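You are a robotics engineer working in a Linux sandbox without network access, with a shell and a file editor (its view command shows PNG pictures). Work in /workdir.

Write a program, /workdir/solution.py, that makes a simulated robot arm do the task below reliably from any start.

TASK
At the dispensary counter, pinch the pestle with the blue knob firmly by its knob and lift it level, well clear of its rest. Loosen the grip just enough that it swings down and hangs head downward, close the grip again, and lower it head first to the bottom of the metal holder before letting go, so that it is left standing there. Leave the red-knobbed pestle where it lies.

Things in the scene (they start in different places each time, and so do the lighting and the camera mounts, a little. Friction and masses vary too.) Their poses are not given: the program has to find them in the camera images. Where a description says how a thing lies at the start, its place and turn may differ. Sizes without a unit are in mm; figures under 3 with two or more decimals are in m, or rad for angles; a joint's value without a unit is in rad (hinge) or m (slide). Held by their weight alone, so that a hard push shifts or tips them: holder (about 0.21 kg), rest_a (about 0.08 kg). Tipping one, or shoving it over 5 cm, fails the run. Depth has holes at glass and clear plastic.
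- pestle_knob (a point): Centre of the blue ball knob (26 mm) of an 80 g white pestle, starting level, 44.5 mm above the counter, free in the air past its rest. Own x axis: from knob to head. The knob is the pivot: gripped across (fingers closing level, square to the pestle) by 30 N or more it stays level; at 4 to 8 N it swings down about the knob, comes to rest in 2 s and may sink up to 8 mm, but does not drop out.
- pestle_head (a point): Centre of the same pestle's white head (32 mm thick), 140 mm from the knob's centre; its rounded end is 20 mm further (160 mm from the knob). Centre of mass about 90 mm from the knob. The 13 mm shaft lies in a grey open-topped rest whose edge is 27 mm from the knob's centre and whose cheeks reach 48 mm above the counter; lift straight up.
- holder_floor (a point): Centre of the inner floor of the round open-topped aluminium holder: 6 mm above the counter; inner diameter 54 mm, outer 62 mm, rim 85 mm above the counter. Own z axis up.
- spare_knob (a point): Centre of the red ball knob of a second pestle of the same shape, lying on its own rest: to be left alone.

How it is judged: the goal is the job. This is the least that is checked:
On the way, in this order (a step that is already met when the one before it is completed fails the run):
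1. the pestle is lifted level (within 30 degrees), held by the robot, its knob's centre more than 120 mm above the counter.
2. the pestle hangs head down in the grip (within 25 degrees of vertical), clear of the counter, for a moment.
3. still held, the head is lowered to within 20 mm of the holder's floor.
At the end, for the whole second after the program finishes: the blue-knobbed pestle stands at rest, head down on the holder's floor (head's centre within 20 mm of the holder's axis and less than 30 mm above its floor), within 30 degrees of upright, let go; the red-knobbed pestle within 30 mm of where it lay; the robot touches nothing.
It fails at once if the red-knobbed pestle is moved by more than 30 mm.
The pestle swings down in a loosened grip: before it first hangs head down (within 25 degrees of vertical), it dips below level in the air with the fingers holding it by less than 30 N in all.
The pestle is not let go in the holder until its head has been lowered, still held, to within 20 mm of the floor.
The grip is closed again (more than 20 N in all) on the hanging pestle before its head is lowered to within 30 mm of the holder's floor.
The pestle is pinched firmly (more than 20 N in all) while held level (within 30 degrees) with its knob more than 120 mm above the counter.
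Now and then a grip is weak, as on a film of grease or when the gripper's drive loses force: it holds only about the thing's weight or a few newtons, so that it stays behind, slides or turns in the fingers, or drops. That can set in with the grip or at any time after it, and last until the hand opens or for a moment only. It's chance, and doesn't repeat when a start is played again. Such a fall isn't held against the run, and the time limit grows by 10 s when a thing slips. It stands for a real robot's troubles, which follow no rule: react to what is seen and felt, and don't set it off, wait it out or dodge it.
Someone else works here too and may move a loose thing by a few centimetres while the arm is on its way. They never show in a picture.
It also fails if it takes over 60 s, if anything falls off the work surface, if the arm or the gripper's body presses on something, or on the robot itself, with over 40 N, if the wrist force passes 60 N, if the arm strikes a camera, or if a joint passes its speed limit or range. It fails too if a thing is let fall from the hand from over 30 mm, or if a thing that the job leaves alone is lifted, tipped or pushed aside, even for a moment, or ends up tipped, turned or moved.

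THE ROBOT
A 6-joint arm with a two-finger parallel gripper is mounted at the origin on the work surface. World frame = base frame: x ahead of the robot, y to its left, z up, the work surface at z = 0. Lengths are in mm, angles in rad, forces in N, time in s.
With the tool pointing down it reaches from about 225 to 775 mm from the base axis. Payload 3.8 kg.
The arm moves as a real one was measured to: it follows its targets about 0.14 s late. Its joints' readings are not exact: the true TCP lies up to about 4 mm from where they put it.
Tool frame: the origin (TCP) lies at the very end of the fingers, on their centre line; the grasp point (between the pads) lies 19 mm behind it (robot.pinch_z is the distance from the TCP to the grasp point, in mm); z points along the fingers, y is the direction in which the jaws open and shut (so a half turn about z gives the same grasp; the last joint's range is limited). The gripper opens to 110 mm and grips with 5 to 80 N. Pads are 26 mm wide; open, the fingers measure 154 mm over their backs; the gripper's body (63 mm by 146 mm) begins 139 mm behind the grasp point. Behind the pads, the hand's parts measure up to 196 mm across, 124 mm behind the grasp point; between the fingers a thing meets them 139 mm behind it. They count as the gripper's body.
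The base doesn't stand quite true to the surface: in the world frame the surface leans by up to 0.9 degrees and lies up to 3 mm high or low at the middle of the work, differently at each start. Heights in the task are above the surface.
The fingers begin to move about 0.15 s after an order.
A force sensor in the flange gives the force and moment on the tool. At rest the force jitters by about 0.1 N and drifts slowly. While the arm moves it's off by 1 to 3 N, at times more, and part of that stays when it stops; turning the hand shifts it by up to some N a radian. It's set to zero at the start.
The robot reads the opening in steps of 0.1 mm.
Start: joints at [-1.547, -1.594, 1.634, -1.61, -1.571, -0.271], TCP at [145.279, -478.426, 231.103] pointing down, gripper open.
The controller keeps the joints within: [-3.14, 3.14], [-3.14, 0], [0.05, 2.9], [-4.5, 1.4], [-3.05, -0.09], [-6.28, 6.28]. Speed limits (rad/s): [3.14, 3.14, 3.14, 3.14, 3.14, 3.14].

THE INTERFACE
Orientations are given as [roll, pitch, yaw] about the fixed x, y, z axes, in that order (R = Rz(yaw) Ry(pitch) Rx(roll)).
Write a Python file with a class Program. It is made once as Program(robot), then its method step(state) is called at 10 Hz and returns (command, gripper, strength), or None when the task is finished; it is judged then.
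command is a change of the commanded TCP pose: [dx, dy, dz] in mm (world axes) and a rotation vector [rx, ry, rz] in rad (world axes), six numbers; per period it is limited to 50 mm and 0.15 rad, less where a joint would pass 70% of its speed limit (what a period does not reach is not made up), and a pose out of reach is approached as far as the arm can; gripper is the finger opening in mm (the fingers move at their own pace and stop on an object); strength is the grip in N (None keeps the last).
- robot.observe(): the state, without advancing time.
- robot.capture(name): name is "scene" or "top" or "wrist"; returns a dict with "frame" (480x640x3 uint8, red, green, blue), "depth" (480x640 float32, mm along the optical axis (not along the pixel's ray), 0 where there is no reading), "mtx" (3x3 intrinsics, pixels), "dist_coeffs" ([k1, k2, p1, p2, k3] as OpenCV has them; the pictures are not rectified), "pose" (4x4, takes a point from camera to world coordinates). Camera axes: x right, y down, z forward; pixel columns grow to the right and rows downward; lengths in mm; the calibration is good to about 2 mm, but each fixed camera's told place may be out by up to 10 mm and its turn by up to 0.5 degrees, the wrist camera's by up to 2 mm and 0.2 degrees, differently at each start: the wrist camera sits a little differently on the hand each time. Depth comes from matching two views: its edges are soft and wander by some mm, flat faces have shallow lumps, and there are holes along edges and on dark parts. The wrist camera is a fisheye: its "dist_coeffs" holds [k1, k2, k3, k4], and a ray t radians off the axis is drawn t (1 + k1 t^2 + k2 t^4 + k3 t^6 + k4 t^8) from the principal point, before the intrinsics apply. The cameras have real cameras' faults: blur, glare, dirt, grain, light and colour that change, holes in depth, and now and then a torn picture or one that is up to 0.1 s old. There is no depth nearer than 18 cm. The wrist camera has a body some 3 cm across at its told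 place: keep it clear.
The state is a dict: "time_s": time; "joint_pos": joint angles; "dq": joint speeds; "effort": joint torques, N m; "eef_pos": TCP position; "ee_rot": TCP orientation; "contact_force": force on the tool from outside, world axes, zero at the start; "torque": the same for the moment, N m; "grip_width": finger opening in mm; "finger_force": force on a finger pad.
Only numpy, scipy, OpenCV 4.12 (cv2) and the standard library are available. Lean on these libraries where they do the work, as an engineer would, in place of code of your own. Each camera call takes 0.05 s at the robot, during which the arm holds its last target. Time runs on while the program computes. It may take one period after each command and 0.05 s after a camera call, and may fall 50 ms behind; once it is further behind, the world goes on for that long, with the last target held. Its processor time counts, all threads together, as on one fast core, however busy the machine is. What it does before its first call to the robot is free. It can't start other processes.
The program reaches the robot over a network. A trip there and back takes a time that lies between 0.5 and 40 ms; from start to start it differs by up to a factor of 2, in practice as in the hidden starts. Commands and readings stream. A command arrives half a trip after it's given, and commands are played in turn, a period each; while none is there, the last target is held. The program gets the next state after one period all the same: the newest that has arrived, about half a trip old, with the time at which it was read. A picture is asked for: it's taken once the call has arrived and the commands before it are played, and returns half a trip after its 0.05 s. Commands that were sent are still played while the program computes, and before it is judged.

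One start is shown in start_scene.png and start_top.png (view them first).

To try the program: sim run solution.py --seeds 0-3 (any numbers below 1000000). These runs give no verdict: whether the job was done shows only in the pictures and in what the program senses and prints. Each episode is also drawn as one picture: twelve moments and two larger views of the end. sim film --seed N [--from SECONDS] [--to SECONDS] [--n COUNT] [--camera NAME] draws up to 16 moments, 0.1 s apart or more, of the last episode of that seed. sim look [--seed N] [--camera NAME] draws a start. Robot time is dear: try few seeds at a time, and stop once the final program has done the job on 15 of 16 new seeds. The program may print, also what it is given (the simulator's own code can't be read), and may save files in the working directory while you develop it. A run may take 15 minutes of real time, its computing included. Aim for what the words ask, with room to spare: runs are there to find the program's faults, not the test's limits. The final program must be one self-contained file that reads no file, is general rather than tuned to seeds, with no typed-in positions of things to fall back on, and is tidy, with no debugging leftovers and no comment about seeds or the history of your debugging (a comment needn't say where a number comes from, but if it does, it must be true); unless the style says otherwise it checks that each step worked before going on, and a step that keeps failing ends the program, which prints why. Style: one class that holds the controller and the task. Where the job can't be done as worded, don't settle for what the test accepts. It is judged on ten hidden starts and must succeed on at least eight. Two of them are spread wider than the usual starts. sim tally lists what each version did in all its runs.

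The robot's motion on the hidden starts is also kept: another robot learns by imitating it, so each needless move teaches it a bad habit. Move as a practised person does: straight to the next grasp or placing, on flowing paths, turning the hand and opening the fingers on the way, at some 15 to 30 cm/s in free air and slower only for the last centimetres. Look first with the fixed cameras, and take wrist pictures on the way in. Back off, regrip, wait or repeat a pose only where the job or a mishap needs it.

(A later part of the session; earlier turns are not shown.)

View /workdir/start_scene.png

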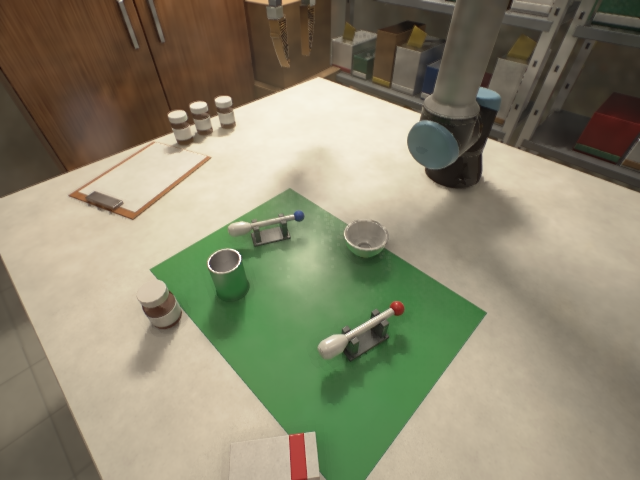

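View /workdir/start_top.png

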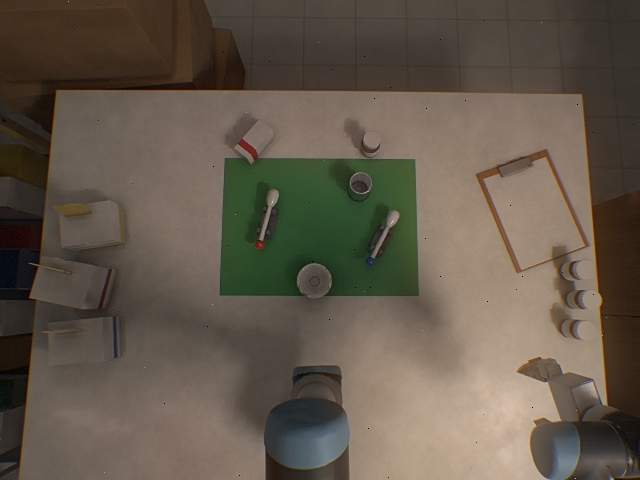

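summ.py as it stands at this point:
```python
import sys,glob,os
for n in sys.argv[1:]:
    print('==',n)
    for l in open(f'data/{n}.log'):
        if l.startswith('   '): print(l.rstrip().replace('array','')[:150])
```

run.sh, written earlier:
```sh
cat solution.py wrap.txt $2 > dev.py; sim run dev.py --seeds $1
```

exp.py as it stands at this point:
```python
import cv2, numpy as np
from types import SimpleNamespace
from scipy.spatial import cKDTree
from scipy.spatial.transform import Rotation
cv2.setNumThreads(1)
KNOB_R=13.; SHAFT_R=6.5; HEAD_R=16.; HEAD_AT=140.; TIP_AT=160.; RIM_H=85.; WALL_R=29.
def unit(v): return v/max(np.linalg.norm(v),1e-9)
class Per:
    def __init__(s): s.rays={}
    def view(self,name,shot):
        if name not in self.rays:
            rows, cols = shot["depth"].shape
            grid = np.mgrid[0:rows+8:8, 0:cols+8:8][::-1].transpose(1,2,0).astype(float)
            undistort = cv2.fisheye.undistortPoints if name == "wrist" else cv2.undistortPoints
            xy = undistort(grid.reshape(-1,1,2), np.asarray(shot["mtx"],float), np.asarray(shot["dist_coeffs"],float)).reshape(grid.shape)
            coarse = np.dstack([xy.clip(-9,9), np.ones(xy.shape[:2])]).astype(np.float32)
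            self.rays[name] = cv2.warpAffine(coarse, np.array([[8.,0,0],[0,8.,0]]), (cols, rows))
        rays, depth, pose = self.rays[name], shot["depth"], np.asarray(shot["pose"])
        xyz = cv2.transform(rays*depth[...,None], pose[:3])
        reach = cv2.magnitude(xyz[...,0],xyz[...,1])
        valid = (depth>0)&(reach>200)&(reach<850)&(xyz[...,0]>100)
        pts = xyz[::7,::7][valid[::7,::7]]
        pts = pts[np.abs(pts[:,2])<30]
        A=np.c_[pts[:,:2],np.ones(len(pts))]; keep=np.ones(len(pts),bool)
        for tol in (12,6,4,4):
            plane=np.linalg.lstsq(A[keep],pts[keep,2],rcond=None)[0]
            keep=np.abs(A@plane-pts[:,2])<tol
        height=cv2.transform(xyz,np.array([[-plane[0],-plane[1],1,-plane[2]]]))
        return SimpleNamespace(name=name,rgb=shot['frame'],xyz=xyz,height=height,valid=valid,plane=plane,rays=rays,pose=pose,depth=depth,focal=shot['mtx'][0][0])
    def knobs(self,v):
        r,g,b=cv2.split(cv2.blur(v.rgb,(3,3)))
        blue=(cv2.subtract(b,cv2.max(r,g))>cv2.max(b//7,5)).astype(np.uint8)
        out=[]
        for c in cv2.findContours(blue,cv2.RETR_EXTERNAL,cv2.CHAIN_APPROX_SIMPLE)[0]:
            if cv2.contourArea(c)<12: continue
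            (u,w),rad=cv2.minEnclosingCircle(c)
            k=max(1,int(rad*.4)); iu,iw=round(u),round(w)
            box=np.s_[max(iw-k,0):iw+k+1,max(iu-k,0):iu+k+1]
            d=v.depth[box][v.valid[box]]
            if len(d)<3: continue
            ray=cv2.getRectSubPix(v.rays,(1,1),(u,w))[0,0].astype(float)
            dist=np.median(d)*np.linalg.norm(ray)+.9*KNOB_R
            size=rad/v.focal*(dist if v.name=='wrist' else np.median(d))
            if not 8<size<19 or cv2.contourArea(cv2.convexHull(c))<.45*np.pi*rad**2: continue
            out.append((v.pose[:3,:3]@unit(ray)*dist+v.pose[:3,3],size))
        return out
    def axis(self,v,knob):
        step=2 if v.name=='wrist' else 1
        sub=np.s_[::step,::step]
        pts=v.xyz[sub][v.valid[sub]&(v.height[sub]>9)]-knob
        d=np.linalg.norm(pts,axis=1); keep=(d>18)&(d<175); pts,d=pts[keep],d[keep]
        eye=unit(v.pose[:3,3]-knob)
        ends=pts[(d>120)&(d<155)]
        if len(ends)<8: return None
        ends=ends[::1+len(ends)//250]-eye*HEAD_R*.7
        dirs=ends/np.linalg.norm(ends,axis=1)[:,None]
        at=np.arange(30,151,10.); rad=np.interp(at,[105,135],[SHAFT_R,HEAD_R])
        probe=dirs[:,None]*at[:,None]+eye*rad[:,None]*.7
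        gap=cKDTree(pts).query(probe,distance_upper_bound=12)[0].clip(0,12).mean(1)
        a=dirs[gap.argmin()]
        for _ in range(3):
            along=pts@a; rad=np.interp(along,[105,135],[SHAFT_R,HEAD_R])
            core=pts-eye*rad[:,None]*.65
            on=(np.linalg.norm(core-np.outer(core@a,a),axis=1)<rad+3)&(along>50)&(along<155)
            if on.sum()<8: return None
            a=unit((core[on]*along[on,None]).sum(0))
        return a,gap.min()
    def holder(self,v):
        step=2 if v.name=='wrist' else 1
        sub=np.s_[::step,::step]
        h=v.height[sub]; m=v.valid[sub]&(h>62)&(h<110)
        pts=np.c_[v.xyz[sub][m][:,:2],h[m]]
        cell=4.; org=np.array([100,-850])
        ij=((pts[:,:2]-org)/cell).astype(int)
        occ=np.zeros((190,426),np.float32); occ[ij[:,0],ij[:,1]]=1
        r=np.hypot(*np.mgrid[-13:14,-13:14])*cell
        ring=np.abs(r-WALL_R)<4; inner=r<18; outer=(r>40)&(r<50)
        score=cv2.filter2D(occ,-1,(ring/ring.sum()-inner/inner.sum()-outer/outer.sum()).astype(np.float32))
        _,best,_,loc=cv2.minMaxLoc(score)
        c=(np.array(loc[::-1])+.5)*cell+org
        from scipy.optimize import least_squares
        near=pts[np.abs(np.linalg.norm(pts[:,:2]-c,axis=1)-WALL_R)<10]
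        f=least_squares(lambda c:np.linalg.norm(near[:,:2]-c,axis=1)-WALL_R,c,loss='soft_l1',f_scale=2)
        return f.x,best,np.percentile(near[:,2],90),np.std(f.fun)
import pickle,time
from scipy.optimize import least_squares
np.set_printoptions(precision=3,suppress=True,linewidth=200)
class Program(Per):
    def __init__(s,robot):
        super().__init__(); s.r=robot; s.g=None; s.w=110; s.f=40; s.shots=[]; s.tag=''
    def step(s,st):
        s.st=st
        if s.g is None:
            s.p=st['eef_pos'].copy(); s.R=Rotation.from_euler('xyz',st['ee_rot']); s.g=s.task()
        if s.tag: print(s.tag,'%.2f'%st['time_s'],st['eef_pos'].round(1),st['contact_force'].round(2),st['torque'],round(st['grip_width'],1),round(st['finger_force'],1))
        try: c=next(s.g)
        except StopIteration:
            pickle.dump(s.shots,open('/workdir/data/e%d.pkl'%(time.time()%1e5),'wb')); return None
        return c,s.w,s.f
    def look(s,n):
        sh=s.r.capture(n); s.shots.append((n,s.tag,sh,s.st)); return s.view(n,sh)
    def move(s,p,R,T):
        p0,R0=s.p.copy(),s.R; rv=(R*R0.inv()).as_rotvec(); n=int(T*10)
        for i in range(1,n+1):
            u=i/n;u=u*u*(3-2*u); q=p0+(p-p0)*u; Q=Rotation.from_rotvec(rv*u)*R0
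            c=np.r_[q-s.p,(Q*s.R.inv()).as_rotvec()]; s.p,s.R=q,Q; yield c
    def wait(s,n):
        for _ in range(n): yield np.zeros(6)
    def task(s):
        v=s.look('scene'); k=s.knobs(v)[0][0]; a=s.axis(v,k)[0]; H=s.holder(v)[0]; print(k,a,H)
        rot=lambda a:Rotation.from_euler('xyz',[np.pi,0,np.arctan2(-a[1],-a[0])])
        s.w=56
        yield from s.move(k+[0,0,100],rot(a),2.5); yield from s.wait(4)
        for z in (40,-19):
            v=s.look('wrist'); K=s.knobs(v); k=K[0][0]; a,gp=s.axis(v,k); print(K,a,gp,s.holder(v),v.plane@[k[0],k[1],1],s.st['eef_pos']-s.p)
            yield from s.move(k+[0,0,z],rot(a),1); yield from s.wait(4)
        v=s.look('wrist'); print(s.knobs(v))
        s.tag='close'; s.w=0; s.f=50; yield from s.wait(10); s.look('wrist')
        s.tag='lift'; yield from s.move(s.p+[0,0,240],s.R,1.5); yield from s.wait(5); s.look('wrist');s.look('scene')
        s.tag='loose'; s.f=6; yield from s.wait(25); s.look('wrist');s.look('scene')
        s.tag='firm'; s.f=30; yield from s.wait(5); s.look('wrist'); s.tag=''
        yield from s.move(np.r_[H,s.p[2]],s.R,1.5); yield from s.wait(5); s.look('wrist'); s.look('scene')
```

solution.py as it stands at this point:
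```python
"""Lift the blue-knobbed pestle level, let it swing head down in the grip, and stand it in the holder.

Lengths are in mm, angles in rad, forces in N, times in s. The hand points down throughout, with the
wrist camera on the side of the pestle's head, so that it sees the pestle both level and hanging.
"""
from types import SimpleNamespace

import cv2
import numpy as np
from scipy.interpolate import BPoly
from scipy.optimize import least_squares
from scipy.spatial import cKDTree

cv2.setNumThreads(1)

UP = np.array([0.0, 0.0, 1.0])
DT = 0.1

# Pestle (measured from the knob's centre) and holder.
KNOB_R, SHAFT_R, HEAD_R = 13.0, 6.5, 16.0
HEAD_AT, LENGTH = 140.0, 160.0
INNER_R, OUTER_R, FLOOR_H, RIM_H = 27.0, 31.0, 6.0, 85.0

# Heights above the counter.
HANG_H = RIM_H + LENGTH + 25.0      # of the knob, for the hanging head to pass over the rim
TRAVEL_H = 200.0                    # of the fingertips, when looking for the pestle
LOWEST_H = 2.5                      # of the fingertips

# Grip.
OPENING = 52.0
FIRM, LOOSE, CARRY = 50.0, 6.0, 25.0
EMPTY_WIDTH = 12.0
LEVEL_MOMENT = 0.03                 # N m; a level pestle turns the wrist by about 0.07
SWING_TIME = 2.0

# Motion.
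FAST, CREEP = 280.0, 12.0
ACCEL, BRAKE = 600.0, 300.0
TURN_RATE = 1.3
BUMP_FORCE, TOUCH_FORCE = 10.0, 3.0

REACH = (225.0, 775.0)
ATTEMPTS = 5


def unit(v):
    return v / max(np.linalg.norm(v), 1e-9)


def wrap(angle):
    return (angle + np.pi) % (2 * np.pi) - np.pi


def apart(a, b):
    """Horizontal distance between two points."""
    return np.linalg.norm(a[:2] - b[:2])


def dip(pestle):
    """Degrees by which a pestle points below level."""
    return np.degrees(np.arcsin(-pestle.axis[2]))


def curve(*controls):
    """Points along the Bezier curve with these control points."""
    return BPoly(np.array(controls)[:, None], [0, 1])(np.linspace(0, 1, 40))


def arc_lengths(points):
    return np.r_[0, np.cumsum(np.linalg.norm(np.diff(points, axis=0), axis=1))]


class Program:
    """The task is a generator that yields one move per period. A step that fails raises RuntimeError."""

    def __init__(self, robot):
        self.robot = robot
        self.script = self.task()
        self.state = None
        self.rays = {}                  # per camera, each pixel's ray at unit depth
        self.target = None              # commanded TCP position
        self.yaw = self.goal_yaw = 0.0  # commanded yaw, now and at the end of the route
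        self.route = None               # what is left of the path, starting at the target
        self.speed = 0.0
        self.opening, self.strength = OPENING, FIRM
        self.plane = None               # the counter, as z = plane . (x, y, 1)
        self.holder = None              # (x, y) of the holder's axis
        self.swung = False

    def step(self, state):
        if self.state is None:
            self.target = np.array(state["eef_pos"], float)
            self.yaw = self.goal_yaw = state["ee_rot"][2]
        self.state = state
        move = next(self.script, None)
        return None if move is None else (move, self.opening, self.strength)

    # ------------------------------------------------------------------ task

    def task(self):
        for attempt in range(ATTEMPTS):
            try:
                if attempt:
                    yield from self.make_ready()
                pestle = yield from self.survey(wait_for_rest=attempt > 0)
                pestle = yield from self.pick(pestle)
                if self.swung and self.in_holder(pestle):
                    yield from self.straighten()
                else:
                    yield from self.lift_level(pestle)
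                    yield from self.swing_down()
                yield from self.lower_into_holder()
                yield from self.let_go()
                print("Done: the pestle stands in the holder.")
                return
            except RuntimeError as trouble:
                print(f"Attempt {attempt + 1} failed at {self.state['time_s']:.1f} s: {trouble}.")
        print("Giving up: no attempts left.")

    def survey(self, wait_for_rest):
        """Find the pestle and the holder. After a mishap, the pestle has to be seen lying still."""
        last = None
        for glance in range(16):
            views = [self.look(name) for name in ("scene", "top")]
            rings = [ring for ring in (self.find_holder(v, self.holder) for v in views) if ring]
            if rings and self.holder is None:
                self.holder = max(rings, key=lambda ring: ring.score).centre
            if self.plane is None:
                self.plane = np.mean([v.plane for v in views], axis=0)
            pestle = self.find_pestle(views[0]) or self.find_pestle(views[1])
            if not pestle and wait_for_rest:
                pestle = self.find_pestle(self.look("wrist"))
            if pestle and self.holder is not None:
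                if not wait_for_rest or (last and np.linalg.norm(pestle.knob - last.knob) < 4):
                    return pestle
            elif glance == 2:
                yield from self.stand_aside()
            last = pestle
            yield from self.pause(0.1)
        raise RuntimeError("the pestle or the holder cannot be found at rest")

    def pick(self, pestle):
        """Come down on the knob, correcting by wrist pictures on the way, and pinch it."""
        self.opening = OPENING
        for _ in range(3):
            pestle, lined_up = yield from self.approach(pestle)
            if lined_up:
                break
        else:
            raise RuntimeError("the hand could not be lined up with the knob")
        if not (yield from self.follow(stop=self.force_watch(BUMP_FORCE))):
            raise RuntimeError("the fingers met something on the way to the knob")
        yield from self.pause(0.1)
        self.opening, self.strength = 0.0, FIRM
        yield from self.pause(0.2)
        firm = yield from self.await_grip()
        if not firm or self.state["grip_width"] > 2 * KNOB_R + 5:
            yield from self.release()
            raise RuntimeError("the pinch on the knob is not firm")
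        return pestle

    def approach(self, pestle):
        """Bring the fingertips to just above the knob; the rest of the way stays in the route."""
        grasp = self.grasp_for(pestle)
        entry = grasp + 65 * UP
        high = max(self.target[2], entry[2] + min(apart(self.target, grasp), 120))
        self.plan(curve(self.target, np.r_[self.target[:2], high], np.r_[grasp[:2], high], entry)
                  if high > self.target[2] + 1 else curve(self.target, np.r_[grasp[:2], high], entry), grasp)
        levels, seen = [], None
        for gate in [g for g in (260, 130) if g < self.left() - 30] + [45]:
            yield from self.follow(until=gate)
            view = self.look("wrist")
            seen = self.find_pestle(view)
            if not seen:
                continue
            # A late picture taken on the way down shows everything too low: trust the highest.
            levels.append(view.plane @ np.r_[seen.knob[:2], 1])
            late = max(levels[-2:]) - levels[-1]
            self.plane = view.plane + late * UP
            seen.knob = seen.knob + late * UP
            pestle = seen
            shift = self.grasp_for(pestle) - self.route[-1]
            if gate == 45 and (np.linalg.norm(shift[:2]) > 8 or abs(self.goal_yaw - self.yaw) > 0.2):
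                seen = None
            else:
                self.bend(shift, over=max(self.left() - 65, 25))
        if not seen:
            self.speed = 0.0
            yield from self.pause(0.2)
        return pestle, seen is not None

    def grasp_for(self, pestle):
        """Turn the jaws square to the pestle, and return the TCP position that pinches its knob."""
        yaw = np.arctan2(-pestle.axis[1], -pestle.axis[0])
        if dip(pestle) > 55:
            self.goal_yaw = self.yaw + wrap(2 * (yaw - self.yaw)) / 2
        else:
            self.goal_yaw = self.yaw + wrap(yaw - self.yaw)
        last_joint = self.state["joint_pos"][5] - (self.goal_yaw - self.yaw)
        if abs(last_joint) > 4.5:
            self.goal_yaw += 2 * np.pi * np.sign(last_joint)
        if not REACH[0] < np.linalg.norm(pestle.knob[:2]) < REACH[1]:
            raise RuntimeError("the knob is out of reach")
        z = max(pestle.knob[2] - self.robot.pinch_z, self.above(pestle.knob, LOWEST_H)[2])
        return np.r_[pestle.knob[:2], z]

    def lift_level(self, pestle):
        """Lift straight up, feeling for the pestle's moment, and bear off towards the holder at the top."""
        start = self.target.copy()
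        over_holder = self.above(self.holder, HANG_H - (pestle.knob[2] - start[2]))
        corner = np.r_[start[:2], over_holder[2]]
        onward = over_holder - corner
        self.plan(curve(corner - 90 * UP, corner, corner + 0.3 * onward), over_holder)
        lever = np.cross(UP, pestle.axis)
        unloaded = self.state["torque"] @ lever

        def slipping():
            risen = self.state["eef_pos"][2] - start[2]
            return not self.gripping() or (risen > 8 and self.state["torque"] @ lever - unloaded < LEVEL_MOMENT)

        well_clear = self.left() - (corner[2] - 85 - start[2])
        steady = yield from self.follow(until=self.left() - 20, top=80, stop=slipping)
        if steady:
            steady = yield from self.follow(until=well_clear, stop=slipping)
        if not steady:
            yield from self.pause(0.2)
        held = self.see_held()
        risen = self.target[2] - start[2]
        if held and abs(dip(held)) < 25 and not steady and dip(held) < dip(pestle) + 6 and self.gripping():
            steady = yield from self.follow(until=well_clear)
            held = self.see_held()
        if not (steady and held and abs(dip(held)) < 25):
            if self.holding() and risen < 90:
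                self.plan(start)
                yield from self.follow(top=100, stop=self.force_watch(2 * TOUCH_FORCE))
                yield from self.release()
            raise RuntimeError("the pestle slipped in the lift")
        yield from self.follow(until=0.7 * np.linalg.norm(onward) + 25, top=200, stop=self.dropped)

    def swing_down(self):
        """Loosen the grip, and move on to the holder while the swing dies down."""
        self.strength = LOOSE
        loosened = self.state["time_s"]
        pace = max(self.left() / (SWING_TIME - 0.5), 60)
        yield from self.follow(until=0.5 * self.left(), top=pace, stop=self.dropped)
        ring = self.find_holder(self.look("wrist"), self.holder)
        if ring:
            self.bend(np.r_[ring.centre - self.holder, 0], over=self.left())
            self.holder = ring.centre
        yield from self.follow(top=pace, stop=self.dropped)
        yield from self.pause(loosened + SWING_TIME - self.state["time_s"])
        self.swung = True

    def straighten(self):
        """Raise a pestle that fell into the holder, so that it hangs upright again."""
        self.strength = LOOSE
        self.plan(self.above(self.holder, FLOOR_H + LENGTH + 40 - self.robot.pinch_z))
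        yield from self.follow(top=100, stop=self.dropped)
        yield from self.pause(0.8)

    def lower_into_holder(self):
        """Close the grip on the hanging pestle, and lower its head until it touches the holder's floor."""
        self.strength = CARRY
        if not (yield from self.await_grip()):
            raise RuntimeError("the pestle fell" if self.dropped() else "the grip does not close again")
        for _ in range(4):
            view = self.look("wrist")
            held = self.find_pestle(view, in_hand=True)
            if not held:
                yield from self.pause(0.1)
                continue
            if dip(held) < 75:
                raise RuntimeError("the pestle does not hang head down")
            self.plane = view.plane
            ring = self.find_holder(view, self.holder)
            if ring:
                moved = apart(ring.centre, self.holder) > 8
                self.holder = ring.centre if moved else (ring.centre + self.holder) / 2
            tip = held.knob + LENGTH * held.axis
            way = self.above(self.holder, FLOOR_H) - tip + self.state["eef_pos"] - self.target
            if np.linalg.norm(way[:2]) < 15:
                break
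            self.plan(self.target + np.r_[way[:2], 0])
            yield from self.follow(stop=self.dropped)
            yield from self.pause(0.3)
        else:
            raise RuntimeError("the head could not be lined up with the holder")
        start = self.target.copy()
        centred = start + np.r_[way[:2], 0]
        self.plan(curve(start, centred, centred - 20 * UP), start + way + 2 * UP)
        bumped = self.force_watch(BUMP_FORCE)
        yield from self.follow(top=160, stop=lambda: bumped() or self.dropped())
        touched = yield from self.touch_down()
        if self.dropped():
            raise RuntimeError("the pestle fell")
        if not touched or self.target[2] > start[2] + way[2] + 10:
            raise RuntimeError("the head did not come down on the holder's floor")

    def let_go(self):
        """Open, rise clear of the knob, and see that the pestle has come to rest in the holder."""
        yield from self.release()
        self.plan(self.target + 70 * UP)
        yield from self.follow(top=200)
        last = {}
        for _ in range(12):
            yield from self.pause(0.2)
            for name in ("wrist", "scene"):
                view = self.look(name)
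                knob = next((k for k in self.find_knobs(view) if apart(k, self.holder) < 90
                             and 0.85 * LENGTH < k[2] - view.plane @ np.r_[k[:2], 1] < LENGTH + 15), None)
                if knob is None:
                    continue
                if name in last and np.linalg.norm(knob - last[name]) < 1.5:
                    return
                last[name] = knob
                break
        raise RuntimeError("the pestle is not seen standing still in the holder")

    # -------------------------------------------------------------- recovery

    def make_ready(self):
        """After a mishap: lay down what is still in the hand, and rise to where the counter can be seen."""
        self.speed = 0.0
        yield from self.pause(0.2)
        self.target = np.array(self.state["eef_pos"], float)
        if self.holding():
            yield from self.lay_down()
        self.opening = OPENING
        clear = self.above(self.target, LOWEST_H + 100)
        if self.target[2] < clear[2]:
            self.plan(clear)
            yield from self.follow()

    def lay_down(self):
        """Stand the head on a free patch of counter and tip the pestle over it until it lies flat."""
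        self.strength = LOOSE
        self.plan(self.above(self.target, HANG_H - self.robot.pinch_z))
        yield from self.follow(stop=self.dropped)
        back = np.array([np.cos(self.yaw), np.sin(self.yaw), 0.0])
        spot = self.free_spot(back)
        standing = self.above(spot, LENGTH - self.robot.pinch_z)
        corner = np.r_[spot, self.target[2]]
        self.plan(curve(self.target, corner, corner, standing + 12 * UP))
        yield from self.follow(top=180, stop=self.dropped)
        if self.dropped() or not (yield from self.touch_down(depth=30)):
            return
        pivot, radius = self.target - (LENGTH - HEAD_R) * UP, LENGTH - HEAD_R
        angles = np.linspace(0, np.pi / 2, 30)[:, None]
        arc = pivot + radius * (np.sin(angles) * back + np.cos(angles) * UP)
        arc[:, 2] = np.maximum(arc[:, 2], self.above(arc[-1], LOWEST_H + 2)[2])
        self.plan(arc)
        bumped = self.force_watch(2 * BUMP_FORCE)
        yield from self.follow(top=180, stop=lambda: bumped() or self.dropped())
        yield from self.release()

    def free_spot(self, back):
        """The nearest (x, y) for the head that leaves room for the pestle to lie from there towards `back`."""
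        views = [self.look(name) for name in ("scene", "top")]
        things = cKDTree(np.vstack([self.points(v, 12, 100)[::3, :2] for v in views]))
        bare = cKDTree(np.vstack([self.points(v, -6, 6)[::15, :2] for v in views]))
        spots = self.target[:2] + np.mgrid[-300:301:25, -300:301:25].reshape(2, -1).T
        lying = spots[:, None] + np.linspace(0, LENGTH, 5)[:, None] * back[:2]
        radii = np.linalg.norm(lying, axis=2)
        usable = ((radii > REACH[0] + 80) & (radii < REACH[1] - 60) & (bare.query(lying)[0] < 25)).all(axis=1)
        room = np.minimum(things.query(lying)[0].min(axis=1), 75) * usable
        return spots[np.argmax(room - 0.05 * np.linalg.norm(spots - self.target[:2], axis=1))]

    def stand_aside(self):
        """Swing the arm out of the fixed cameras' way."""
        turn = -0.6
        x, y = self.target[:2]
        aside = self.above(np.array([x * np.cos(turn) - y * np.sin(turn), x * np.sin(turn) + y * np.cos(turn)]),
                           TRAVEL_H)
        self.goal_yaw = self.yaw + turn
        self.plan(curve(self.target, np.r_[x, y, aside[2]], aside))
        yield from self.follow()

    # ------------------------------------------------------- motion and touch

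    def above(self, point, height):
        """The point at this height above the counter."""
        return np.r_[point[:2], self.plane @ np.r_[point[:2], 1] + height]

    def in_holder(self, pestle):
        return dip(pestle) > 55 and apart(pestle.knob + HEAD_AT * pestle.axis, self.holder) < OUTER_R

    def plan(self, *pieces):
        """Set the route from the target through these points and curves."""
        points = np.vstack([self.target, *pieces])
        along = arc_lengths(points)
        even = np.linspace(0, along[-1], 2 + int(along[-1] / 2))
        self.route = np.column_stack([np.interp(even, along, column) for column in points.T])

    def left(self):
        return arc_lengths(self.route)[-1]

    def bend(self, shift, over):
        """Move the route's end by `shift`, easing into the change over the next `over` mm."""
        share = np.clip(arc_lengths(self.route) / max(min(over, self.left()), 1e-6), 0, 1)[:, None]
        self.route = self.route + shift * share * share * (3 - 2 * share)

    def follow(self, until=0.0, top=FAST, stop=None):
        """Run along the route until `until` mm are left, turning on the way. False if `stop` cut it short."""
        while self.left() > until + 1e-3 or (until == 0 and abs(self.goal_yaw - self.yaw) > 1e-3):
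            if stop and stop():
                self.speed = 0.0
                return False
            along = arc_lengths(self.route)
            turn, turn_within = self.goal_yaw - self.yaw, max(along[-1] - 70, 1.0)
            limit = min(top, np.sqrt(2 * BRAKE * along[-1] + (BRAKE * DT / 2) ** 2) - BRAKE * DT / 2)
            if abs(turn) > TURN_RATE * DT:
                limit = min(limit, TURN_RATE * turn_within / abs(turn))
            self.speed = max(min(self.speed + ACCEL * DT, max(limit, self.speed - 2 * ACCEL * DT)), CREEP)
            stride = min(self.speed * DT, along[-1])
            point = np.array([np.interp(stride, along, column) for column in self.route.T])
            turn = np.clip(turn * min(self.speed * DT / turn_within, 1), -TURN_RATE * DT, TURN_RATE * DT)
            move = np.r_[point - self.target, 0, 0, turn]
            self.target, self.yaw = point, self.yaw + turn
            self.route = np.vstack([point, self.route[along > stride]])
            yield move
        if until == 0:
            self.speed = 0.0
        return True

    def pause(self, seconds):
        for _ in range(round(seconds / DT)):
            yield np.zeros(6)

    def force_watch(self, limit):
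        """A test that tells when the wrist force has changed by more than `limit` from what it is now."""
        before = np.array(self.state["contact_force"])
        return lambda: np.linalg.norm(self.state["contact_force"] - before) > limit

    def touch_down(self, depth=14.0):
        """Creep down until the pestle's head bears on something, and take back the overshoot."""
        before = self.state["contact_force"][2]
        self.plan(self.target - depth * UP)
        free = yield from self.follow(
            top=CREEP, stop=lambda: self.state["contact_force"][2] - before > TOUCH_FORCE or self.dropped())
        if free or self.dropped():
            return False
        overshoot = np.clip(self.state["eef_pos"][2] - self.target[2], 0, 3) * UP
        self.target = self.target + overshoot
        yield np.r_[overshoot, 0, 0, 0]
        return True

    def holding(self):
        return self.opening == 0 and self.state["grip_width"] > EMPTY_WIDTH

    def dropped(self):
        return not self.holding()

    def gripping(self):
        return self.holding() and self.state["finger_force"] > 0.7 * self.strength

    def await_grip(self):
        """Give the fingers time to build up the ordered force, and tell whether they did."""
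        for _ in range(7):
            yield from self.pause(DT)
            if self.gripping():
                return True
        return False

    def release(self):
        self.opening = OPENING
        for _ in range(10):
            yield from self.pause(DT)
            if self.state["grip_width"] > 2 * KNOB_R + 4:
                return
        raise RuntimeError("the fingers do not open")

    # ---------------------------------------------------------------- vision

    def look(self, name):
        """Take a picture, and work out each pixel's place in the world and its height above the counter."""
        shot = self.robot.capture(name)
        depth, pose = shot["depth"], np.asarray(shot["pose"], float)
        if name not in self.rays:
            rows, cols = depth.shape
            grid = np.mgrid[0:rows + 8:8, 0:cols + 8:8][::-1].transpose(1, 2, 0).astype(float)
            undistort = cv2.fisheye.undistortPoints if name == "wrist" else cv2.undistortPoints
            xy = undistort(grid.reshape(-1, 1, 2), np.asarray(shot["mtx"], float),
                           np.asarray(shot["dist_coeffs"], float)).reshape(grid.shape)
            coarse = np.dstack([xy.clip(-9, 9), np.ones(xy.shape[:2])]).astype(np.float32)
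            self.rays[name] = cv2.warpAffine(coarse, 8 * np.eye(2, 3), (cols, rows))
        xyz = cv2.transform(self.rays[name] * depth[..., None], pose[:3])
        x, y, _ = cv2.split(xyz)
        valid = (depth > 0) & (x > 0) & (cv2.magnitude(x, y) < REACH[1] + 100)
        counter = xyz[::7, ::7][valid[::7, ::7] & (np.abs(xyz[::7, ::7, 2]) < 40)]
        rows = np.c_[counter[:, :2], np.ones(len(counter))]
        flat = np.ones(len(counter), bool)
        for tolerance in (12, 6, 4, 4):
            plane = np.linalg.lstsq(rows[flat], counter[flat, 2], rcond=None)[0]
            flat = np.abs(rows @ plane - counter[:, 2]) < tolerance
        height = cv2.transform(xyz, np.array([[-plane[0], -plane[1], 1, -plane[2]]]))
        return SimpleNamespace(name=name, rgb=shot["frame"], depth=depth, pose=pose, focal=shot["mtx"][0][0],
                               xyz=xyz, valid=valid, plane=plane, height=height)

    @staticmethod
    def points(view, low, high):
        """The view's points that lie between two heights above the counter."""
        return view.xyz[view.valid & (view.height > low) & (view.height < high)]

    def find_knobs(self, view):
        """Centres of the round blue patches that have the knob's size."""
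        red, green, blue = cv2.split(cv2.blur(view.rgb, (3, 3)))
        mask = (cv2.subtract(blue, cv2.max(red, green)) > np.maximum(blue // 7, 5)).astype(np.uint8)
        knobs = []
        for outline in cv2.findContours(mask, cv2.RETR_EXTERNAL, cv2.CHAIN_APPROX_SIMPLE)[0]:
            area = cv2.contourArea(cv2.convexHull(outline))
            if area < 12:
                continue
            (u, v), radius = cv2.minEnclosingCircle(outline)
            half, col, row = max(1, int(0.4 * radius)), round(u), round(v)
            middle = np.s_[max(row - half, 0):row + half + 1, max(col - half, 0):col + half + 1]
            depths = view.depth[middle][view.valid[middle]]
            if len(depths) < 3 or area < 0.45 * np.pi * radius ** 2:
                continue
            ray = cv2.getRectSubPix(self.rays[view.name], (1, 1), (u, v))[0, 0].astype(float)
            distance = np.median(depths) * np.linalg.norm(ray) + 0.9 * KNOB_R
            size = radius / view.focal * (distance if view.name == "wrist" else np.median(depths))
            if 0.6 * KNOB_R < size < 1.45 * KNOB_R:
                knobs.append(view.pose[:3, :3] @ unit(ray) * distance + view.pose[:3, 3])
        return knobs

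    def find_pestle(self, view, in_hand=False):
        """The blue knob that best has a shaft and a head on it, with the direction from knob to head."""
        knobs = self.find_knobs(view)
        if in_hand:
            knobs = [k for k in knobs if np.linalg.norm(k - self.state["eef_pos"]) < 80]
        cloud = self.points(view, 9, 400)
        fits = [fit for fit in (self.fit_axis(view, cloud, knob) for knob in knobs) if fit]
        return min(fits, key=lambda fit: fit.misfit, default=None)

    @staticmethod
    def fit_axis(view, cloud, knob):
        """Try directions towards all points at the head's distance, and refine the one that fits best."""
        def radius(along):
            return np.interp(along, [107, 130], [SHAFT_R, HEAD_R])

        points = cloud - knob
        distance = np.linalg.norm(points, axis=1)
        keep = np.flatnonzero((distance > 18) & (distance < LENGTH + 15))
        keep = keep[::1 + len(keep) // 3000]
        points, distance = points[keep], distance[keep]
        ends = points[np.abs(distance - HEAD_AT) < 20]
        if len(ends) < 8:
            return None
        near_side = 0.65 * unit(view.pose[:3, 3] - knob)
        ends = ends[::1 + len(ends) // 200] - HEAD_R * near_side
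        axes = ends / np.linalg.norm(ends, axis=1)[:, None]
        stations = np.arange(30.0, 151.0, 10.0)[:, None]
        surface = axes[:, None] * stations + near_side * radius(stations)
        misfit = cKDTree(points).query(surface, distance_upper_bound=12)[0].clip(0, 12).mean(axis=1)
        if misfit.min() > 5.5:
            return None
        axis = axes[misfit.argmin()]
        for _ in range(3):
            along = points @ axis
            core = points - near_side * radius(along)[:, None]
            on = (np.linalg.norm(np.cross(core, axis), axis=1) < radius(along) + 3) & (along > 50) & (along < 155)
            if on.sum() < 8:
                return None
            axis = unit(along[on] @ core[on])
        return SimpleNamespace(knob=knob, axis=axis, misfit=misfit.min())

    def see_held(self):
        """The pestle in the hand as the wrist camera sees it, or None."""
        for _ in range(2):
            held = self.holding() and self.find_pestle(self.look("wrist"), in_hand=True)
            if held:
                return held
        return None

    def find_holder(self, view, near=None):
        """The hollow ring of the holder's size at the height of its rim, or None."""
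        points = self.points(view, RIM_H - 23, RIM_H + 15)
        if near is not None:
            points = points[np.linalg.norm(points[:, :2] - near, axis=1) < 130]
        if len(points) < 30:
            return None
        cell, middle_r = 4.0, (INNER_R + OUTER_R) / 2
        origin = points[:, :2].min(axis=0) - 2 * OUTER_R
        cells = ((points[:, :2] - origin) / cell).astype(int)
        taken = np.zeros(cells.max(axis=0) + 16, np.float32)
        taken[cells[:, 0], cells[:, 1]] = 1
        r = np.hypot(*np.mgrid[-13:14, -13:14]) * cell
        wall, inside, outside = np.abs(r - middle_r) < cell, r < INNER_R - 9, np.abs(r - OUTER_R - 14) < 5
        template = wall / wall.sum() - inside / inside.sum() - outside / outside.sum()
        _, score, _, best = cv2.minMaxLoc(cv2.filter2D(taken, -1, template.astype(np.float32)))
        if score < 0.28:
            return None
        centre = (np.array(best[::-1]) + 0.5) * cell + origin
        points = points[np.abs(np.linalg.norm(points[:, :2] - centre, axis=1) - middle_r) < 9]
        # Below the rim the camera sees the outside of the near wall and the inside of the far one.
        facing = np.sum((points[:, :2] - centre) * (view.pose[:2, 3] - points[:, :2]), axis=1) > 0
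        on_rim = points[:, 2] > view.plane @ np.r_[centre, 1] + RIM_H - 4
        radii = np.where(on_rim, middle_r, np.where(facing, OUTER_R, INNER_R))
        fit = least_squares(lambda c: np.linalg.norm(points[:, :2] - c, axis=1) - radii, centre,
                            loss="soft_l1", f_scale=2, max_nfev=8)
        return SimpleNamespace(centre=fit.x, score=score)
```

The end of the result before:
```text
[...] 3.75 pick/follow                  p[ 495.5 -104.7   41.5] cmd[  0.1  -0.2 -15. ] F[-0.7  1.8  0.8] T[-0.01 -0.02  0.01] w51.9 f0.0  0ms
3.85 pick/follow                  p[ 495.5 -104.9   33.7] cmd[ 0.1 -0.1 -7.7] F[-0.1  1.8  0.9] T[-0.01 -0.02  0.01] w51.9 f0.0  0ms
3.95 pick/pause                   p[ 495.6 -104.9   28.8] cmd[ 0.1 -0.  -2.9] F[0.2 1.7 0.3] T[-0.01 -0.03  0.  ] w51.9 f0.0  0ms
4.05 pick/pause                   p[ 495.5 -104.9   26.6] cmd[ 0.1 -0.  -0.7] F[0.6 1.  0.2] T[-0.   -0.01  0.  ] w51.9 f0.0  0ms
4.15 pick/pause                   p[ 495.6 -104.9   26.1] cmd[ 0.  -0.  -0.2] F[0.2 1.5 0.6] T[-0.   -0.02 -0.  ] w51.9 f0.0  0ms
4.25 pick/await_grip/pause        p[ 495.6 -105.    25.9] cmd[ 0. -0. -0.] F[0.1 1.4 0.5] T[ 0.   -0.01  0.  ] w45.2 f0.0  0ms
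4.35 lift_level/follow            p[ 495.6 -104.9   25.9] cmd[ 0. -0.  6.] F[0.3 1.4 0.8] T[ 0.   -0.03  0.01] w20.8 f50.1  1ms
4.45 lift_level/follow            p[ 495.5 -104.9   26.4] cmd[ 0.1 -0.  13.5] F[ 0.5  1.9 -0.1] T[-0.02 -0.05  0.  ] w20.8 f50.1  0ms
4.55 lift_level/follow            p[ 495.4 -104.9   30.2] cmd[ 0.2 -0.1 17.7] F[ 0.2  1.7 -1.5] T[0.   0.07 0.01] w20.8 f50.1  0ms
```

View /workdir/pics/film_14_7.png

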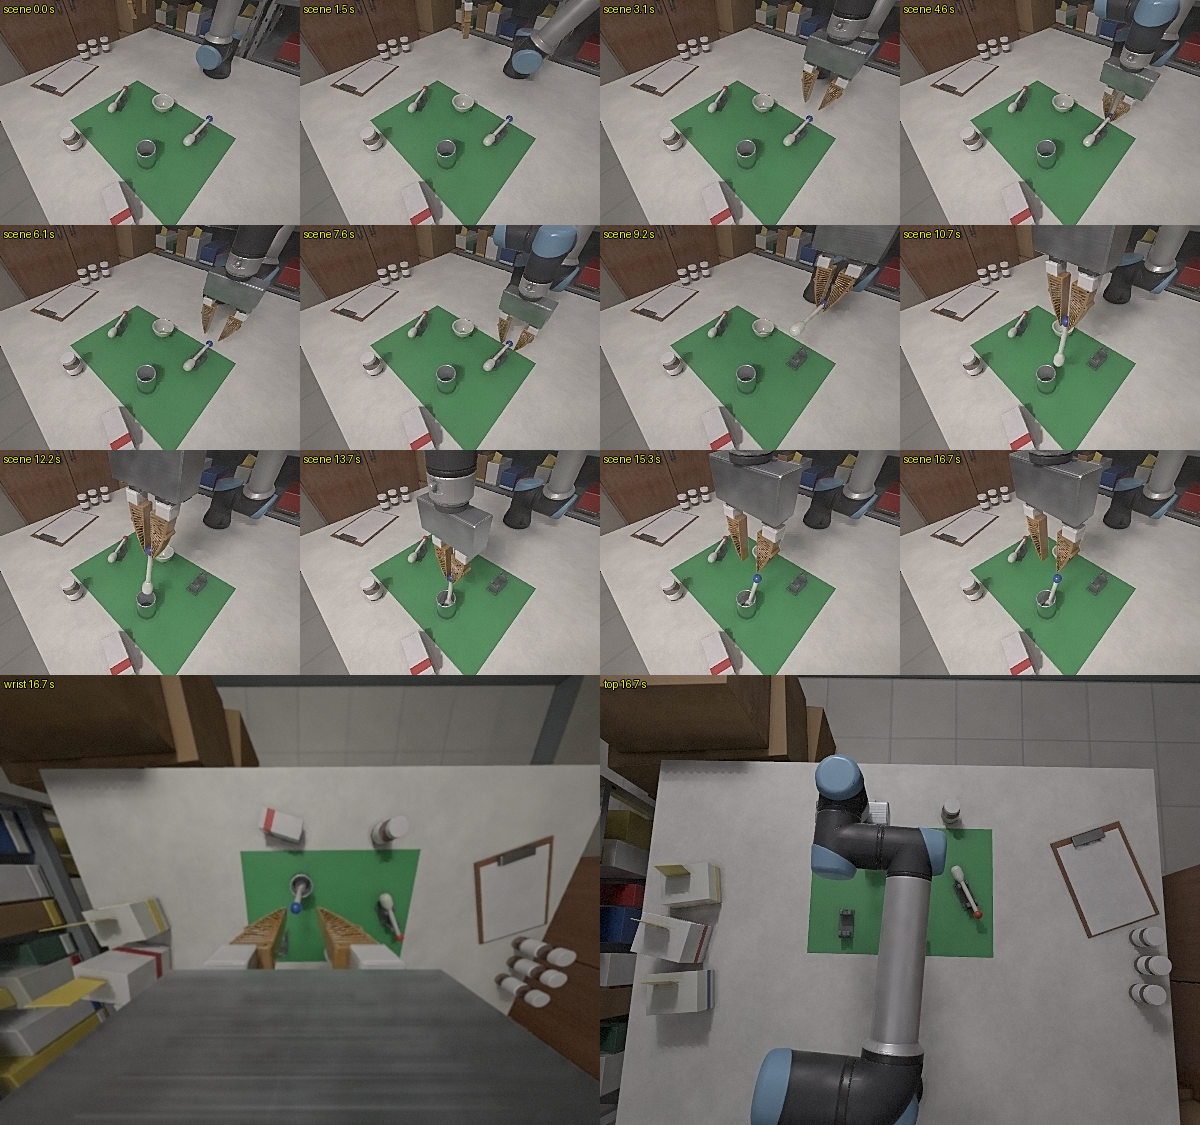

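```bash
cd /workdir; python3 - <<'E'
s=open('solution.py').read()
a=s.index("    def task(self):"); b=s.index("    def let_go(self):")
s=s[:a]+'''    def task(self):
        for attempt in range(ATTEMPTS):
            try:
                pestle = (yield from self.recover()) if attempt else None
                if not pestle:
                    pestle = yield from self.survey(after_mishap=attempt > 0)
                    pestle = yield from self.reach_knob(pestle)
                yield from self.pinch()
                if self.in_holder(pestle):
                    yield from self.straighten()
                else:
                    yield from self.lift_level(pestle)
                    yield from self.swing_down()
                yield from self.lower_into_holder()
                yield from self.let_go()
                print("Done: the pestle stands in the holder.")
                return
            except RuntimeError as trouble:
                print(f"Attempt {attempt + 1} failed at {self.state['time_s']:.1f} s: {trouble}.")
        print("Giving up: no attempts left.")

    def survey(self, after_mishap):
        """Find the holder and the pestle. After a mishap, the pestle has to be seen lying still."""
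        cameras = ("wrist", "scene", "top") if after_mishap else ("scene", "top")
        last = None
        for glance in range(16):
            pestle = None
            for name in cameras:
                view = self.look(name)
                if self.plane is None:
                    self.plane = view.plane
                if self.holder is None:
                    self.holder = self.find_holder(view)
                pestle = pestle or self.find_pestle(view)
                if pestle and self.holder is not None:
                    break
            if pestle and self.holder is not None:
                if not after_mishap or (last and np.linalg.norm(pestle.knob - last.knob) < 3):
                    return pestle
            elif glance == 3:
                yield from self.stand_aside()
            last = pestle
            yield from self.pause(0.2)
        raise RuntimeError("the pestle or the holder cannot be found at rest")

    def reach_knob(self, pestle):
        """Come down round the knob, correcting by wrist pictures on the way."""
        for _ in range(4):
            pestle, lined_up = yield from self.approach(pestle)
            if lined_up:
                break
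        else:
            raise RuntimeError("the hand could not be lined up with the knob")
        if not (yield from self.follow(top=120, stop=self.force_watch(BUMP_FORCE))):
            raise RuntimeError("the fingers met something on the way to the knob")
        return pestle

    def approach(self, pestle):
        """Bring the fingertips to just above the knob; the rest of the way stays in the route."""
        grasp = self.grasp_for(pestle)
        if apart(self.target, grasp) < 60:
            corner = np.r_[grasp[:2], max(self.target[2], grasp[2] + LAST_LOOK + 10)]
            self.plan(curve(self.target, corner, corner, grasp + LAST_LOOK * UP), grasp)
        else:
            high = max(self.target[2], self.above(grasp, TRAVEL_H)[2])
            corner = np.r_[grasp[:2], high]
            self.plan(curve(self.target, np.r_[self.target[:2], high], corner, corner, grasp + 60 * UP), grasp)
        levels, seen = [], None
        for gate in [g for g in (250, 120) if g < self.left() - 30] + [LAST_LOOK]:
            yield from self.follow(until=gate)
            view = self.look("wrist")
            seen = self.find_pestle(view)
            if not seen:
                continue
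            # A late picture taken on the way down shows everything too low: trust the higher of the last two.
            levels.append(view.plane @ np.r_[seen.knob[:2], 1])
            late = (max(levels[-2:]) - levels[-1]) * UP
            self.plane, seen.knob = view.plane + late, seen.knob + late
            pestle = seen
            shift = self.grasp_for(pestle) - self.route[-1]
            if gate == LAST_LOOK and (np.linalg.norm(shift[:2]) > 11 or abs(self.goal_yaw - self.yaw) > 0.2):
                seen = None
            else:
                self.bend(shift, over=max(self.left() - 60, 20))
        if not seen:
            self.speed = 0.0
            yield from self.pause(0.1)
        return pestle, seen is not None

    def grasp_for(self, pestle):
        """Aim the jaws square to the pestle, and return the TCP position that pinches its knob."""
        if not REACH[0] < np.linalg.norm(pestle.knob[:2]) < REACH[1]:
            raise RuntimeError("the knob is out of reach")
        turn = wrap(np.arctan2(-pestle.axis[1], -pestle.axis[0]) - self.yaw)
        if dip(pestle) > 55:
            turn = wrap(2 * turn) / 2 if dip(pestle) < 80 else 0.0
        last_joint = self.state["joint_pos"][5] - turn
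        if abs(last_joint) > 4.5:
            turn += 2 * np.pi * np.sign(last_joint)
        self.goal_yaw = self.yaw + turn
        z = max(pestle.knob[2] - self.robot.pinch_z, self.above(pestle.knob, LOWEST_H)[2])
        return np.r_[pestle.knob[:2], z]

    def pinch(self):
        yield from self.pause(0.1)
        self.opening, self.strength = 0.0, FIRM
        yield from self.pause(0.2)
        if not (yield from self.await_grip()) or self.state["grip_width"] > 2 * KNOB_R + 5:
            yield from self.release()
            raise RuntimeError("the pinch on the knob is not firm")

    def lift_level(self, pestle):
        """Lift straight up, feeling for the pestle's moment, and bear off towards the holder at the top."""
        if abs(dip(pestle)) > 22:
            raise RuntimeError("the pestle lies too steeply to be lifted level")
        start = self.target.copy()
        over_holder = self.above(self.holder, HANG_H - (pestle.knob[2] - start[2]))
        corner = np.r_[start[:2], over_holder[2]]
        onward = over_holder - corner
        self.plan(curve(corner - 90 * UP, corner, corner + 0.3 * onward), over_holder)
        well_clear = self.left() - (corner[2] - 85 - start[2])
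        lever = np.cross(UP, pestle.axis)
        unloaded = self.state["torque"] @ lever

        def slipping():
            risen = self.state["eef_pos"][2] - start[2]
            return not self.gripping() or (risen > 8 and self.state["torque"] @ lever - unloaded < LEVEL_MOMENT)

        def level(held):
            return held and self.gripping() and dip(held) < min(dip(pestle) + 9, 27)

        steady = yield from self.follow(until=self.left() - 20, top=80, stop=slipping)
        if steady:
            steady = yield from self.follow(until=well_clear, stop=slipping)
        if not steady:
            weak = not self.gripping()
            yield from self.pause(0.2)
        held = self.see_held()
        if not steady and not weak and level(held) and dip(held) < dip(pestle) + 5:
            yield from self.carry(until=well_clear)
            steady, held = True, self.see_held()
        if not (steady and level(held)):
            if self.holding() and (self.target[2] < start[2] + 90 or (held and dip(held) < 30)):
                self.speed = 0.0
                self.plan(np.r_[start[:2], self.target[2]], start)
                yield from self.follow(top=120, stop=self.force_watch(2 * TOUCH_FORCE))
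                yield from self.release()
            raise RuntimeError("the pestle slipped in the lift")
        yield from self.carry(until=0.7 * np.linalg.norm(onward) + 25, top=200)

    def swing_down(self):
        """Loosen the grip, and move on to the holder while the swing dies down."""
        self.strength = LOOSE
        loosened = self.state["time_s"]
        pace = max(self.left() / (SWING_TIME - 0.6), 60)
        yield from self.carry(until=0.5 * self.left(), top=pace)
        holder = self.find_holder(self.look("wrist"))
        if holder is not None:
            self.bend(np.r_[holder - self.holder, 0], over=self.left())
            self.holder = holder
        yield from self.carry(top=pace)
        yield from self.pause(loosened + SWING_TIME - self.state["time_s"])

    def close_again(self):
        self.strength = CARRY
        if not (yield from self.await_grip()):
            raise RuntimeError("the pestle fell" if self.dropped() else "the grip does not close again")

    def line_up(self):
        """Return the move that takes the hanging pestle's end to the middle of the holder's floor."""
        for glance in range(6):
            if self.dropped():
                raise RuntimeError("the pestle fell")
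            view = self.look("wrist")
            held = self.find_pestle(view, in_hand=True)
            holder = self.find_holder(view)
            if holder is None and glance >= 2:
                holder = self.find_holder(self.look("scene"))
                if holder is not None and apart(holder, self.holder) < 18:
                    holder = self.holder
            if not held or holder is None:
                yield from self.pause(DT)
            elif dip(held) < 76:
                self.strength = LOOSE - 1
                yield from self.pause(1.2)
                yield from self.close_again()
            else:
                self.plane = view.plane
                self.holder = holder if apart(holder, self.holder) > 6 else (holder + self.holder) / 2
                end = held.knob + LENGTH * held.axis + self.target - self.state["eef_pos"]
                way = self.above(self.holder, FLOOR_H) - end
                if np.linalg.norm(way[:2]) < 35:
                    return way
                self.plan(self.target + np.r_[way[:2], 0])
                yield from self.carry()
                yield from self.pause(0.2)
        raise RuntimeError("the pestle is not seen hanging over the holder")

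    def lower_into_holder(self):
        """Close the grip on the hanging pestle, and lower its head until it touches the holder's floor."""
        yield from self.close_again()
        for _ in range(3):
            way = yield from self.line_up()
            centred, bottom = self.target + np.r_[way[:2], 0], self.target + way
            self.plan(curve(self.target, centred, centred, centred - 15 * UP), bottom + 2 * UP)
            bumped = self.force_watch(BUMP_FORCE)
            if (yield from self.carry(top=160, stop=bumped)):
                if (yield from self.touch_down()):
                    return
                held = self.see_held()
                if held and held.knob[2] < self.above(held.knob, FLOOR_H + LENGTH + 5)[2]:
                    return
            elif self.state["eef_pos"][2] < bottom[2] + 25:
                yield from self.ease_off()
                return
            self.plan(centred)
            yield from self.carry()
            yield from self.pause(0.2)
        raise RuntimeError("the head does not come down on the holder's floor")

'''+s[b:]
a=s.index("    def make_ready(self):"); b=s.index("    def free_spot(")
s=s[:a]+'''    def recover(self):
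        """Empty the hand after a mishap. Return the pestle if it can be pinched again on the spot, else rise."""
        self.speed, self.goal_yaw = 0.0, self.yaw
        yield from self.pause(0.2)
        self.target = np.array(self.state["eef_pos"], float)
        if self.holding():
            yield from self.lay_down()
        if self.opening:
            pestle = self.find_pestle(self.look("wrist"), in_hand=True)
            if pestle and np.linalg.norm(self.grasp_for(pestle) - self.target) < 4 \\
                    and abs(self.goal_yaw - self.yaw) < 0.1:
                return pestle
        self.opening, self.goal_yaw = OPENING, self.yaw
        clear = self.above(self.target, RIM_H + 30)
        if self.target[2] < clear[2]:
            self.plan(clear)
            yield from self.follow()
        return None

    def straighten(self):
        """Raise a pestle that fell into the holder, so that it hangs upright again."""
        self.strength = LOOSE
        self.plan(self.above(self.holder, FLOOR_H + LENGTH + 45 - self.robot.pinch_z))
        yield from self.carry(top=100)
        yield from self.pause(0.8)

    def lay_down(self):
        """Stand the head on a free patch of counter and tip the pestle over it until it lies flat."""
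        held = self.see_held()
        back = np.array([np.cos(self.yaw), np.sin(self.yaw), 0.0])
        spot = self.free_spot(back)
        self.plan(self.above(self.target, HANG_H - self.robot.pinch_z))
        yield from self.carry()
        if not held or dip(held) < 80:
            self.strength = LOOSE
            yield from self.pause(1.0)
        corner = np.r_[spot, self.target[2]]
        standing = self.above(spot, LENGTH - self.robot.pinch_z)
        self.plan(curve(self.target, corner, corner, corner - 20 * UP), standing + 12 * UP)
        yield from self.carry(top=180)
        yield from self.touch_down(depth=20)
        self.strength = LOOSE
        radius = LENGTH - HEAD_R
        angles = np.linspace(0, np.pi / 2, 30)[:, None]
        arc = self.target + radius * (np.sin(angles) * back + (np.cos(angles) - 1) * UP)
        self.plan(arc[arc[:, 2] > self.above(arc[-1], LOWEST_H)[2]], self.above(arc[-1], LOWEST_H))
        yield from self.carry(top=180, stop=self.force_watch(2 * BUMP_FORCE))
        yield from self.release()

'''+s[b:]
def rep(a,b):
    global s
    assert s.count(a)==1,a
    s=s.replace(a,b)
a=s.index("    def touch_down("); b=s.index("    def holding(")
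s=s[:a]+'''    def touch_down(self, depth=12.0):
        """Creep down, and tell whether the pestle's head came to bear on something."""
        before = self.state["contact_force"][2]
        self.plan(self.target - depth * UP)
        if (yield from self.carry(top=CREEP, stop=lambda: self.state["contact_force"][2] - before > TOUCH_FORCE)):
            return False
        yield from self.ease_off()
        return True

    def ease_off(self):
        """Take back what the target has run ahead of the hand."""
        lead = max(self.state["eef_pos"][2] - self.target[2], 0) * UP
        self.target = self.target + lead
        yield np.r_[lead, 0, 0, 0]

'''+s[b:]
rep('''    def pause(self, seconds):''','''    def carry(self, until=0.0, top=FAST, stop=None):
        """Follow the route with the pestle in the hand."""
        arrived = yield from self.follow(until, top, lambda: self.dropped() or (stop and stop()))
        if self.dropped():
            raise RuntimeError("the pestle fell")
        return arrived

    def pause(self, seconds):''')
rep('''    def find_holder(self, view, near=None):
        """The hollow ring of the holder's size at the height of its rim, or None."""''','''    def find_holder(self, view):
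        """The (x, y) of the hollow ring of the holder's size at the height of its rim, or None."""''')
rep('''        if near is not None:
            points = points[np.linalg.norm(points[:, :2] - near, axis=1) < 130]''','''        if self.holder is not None:
            points = points[np.linalg.norm(points[:, :2] - self.holder, axis=1) < 130]''')
rep("return SimpleNamespace(centre=fit.x, score=score)","return fit.x")
rep("if score < 0.28:","if score < (0.4 if self.holder is None else 0.28):")
rep("        self.swung = False\n","")
rep("50.0, 6.0, 25.0","50.0, 6.0, 23.0")
rep("EMPTY_WIDTH = 12.0","EMPTY_WIDTH = 10.0")
rep("ATTEMPTS = 5","ATTEMPTS = 6")
rep("TURN_RATE = 1.3\n","TURN_RATE = 1.3\nLAST_LOOK = 45.0                    # way left to the grasp at the last wrist picture\n")
open('solution.py','w').write(s)
s=open('wrap.txt').read()
rep("""    def find_holder(s,v,near=None):
        r=super().find_holder(v,near); s.log.append('   HOLDER %s %s'%(v.name,r and (r.centre,round(r.score,2)))); return r""","""    def find_holder(s,v):
        r=super().find_holder(v); s.log.append('   HOLDER %s %s'%(v.name,r)); return r""")
rep("    def step(s,st):\n","    def sense(s,st): return st\n    def step(s,st):\n        st=s.sense(st)\n")
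open('wrap.txt','w').write(s)
E
cat > inj_weak.txt <<'E'
Dev=Program
class Program(Dev):
    fake=0
    def sense(s,st):
        if s.fake==0 and 'close_again' in s.phase(): s.fake=1
        if s.fake==1:
            if s.opening>0: s.fake=2
            else: st=dict(st,finger_force=min(st['finger_force'],4.))
        return st
E
sh run.sh 8 inj_weak.txt | tee out.txt; python3 summ.py $(grep -o 'r[0-9]\{7,8\}' out.txt)
```

```text
seed 8: ran (24.1 s)
  peaks (forces smoothed over 0.04 s; joint_speed as a share of its limit): {'wrist_N': 9.46, 'joint_speed': 0.26}
  printed:
    Attempt 1 failed at 7.7 s: the grip does not close again.
    Done: the pestle stands in the holder.
    r17336531
seed 8 drawn, picture: /workdir/pics/film_15_8.png
1 run
== r17336531
   HOLDER scene [653.93  22.45]
   PESTLE scene (([ 486.05, -118.7 ,   44.51]), ([ 0.97,  0.24, -0.  ]), 'h 46.6 dip 0.0 misfit 1.7 ground -2.1', ([ 340.77,  359.73, -186.6 ]))
   PESTLE wrist (([ 476.94, -120.03,   47.33]), ([ 0.97,  0.24, -0.  ]), 'h 44.8 dip 0.2 misfit 1.0 ground 2.5', ([  86.34,  100.53, -172.75]))
   PESTLE wrist (([ 477.41, -121.55,   47.95]), ([0.97, 0.24, 0.  ]), 'h 44.8 dip -0.1 misfit 0.9 ground 3.1', ([   5.97,    8.99, -118.69]))
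   PESTLE wrist (([ 479.8 , -120.94,   47.4 ]), ([0.97, 0.24, 0.01]), 'h 44.2 dip -0.5 misfit 0.9 ground 3.2', ([  2.12,   0.63, -49.2 ]))
   PESTLE wrist (([ 479.15, -122.46,  176.92]), ([ 0.96,  0.26, -0.04]), 'h 173.6 dip 2.3 misfit 1.5 ground 3.3', ([-1.48, -1.33, 22.11]))
   HOLDER wrist [647.47  20.68]
   PESTLE wrist (([646.31,  19.15, 270.42]), ([-0.03,  0.01, -1.  ]), 'h 268.4 dip 88.3 misfit 2.3 ground 2.1', ([-1.13, -1.53, 18.28]))
   PESTLE wrist (([328.87,  83.63,  23.9 ]), ([ 0.96,  0.27, -0.03]), 'h 20.1 dip 1.8 misfit 1.6 ground 3.8', ([-3.87, -2.06, 18.74]))
   PESTLE wrist (([327.17,  90.56,  17.48]), ([0.97, 0.26, 0.02]), 'h 13.6 dip -1.3 misfit 1.1 ground 3.9', ([ -5.82,   4.91, -95.31]))
   PESTLE wrist (([327.23,  91.49,  17.34]), ([0.97, 0.25, 0.02]), 'h 13.4 dip -1.4 misfit 1.1 ground 3.9', ([ -5.58,   5.81, -99.79]))
   PESTLE wrist (([327.35,  92.04,  17.15]), ([0.97, 0.26, 0.03]), 'h 13.3 dip -1.5 misfit 0.9 ground 3.8', ([ -0.56,   0.74, -55.92]))
   PESTLE wrist (([329.04,  91.42, 174.12]), ([ 0.96,  0.27, -0.01]), 'h 170.2 dip 0.7 misfit 0.9 ground 3.9', ([ 0.55, -0.41, 13.43]))
   HOLDER wrist [648.39  21.06]
   PESTLE wrist (([648.92,  19.67, 271.98]), ([-0.03,  0.01, -1.  ]), 'h 270.0 dip 88.1 misfit 2.2 ground 2.0', ([ 0.58, -1.4 ,  9.3 ]))
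   HOLDER wrist [647.82  20.11]
   KNOB [([ 51.36,  14.66, 152.04])]
   KNOB [([ 51.35,  14.75, 152.21])]
```

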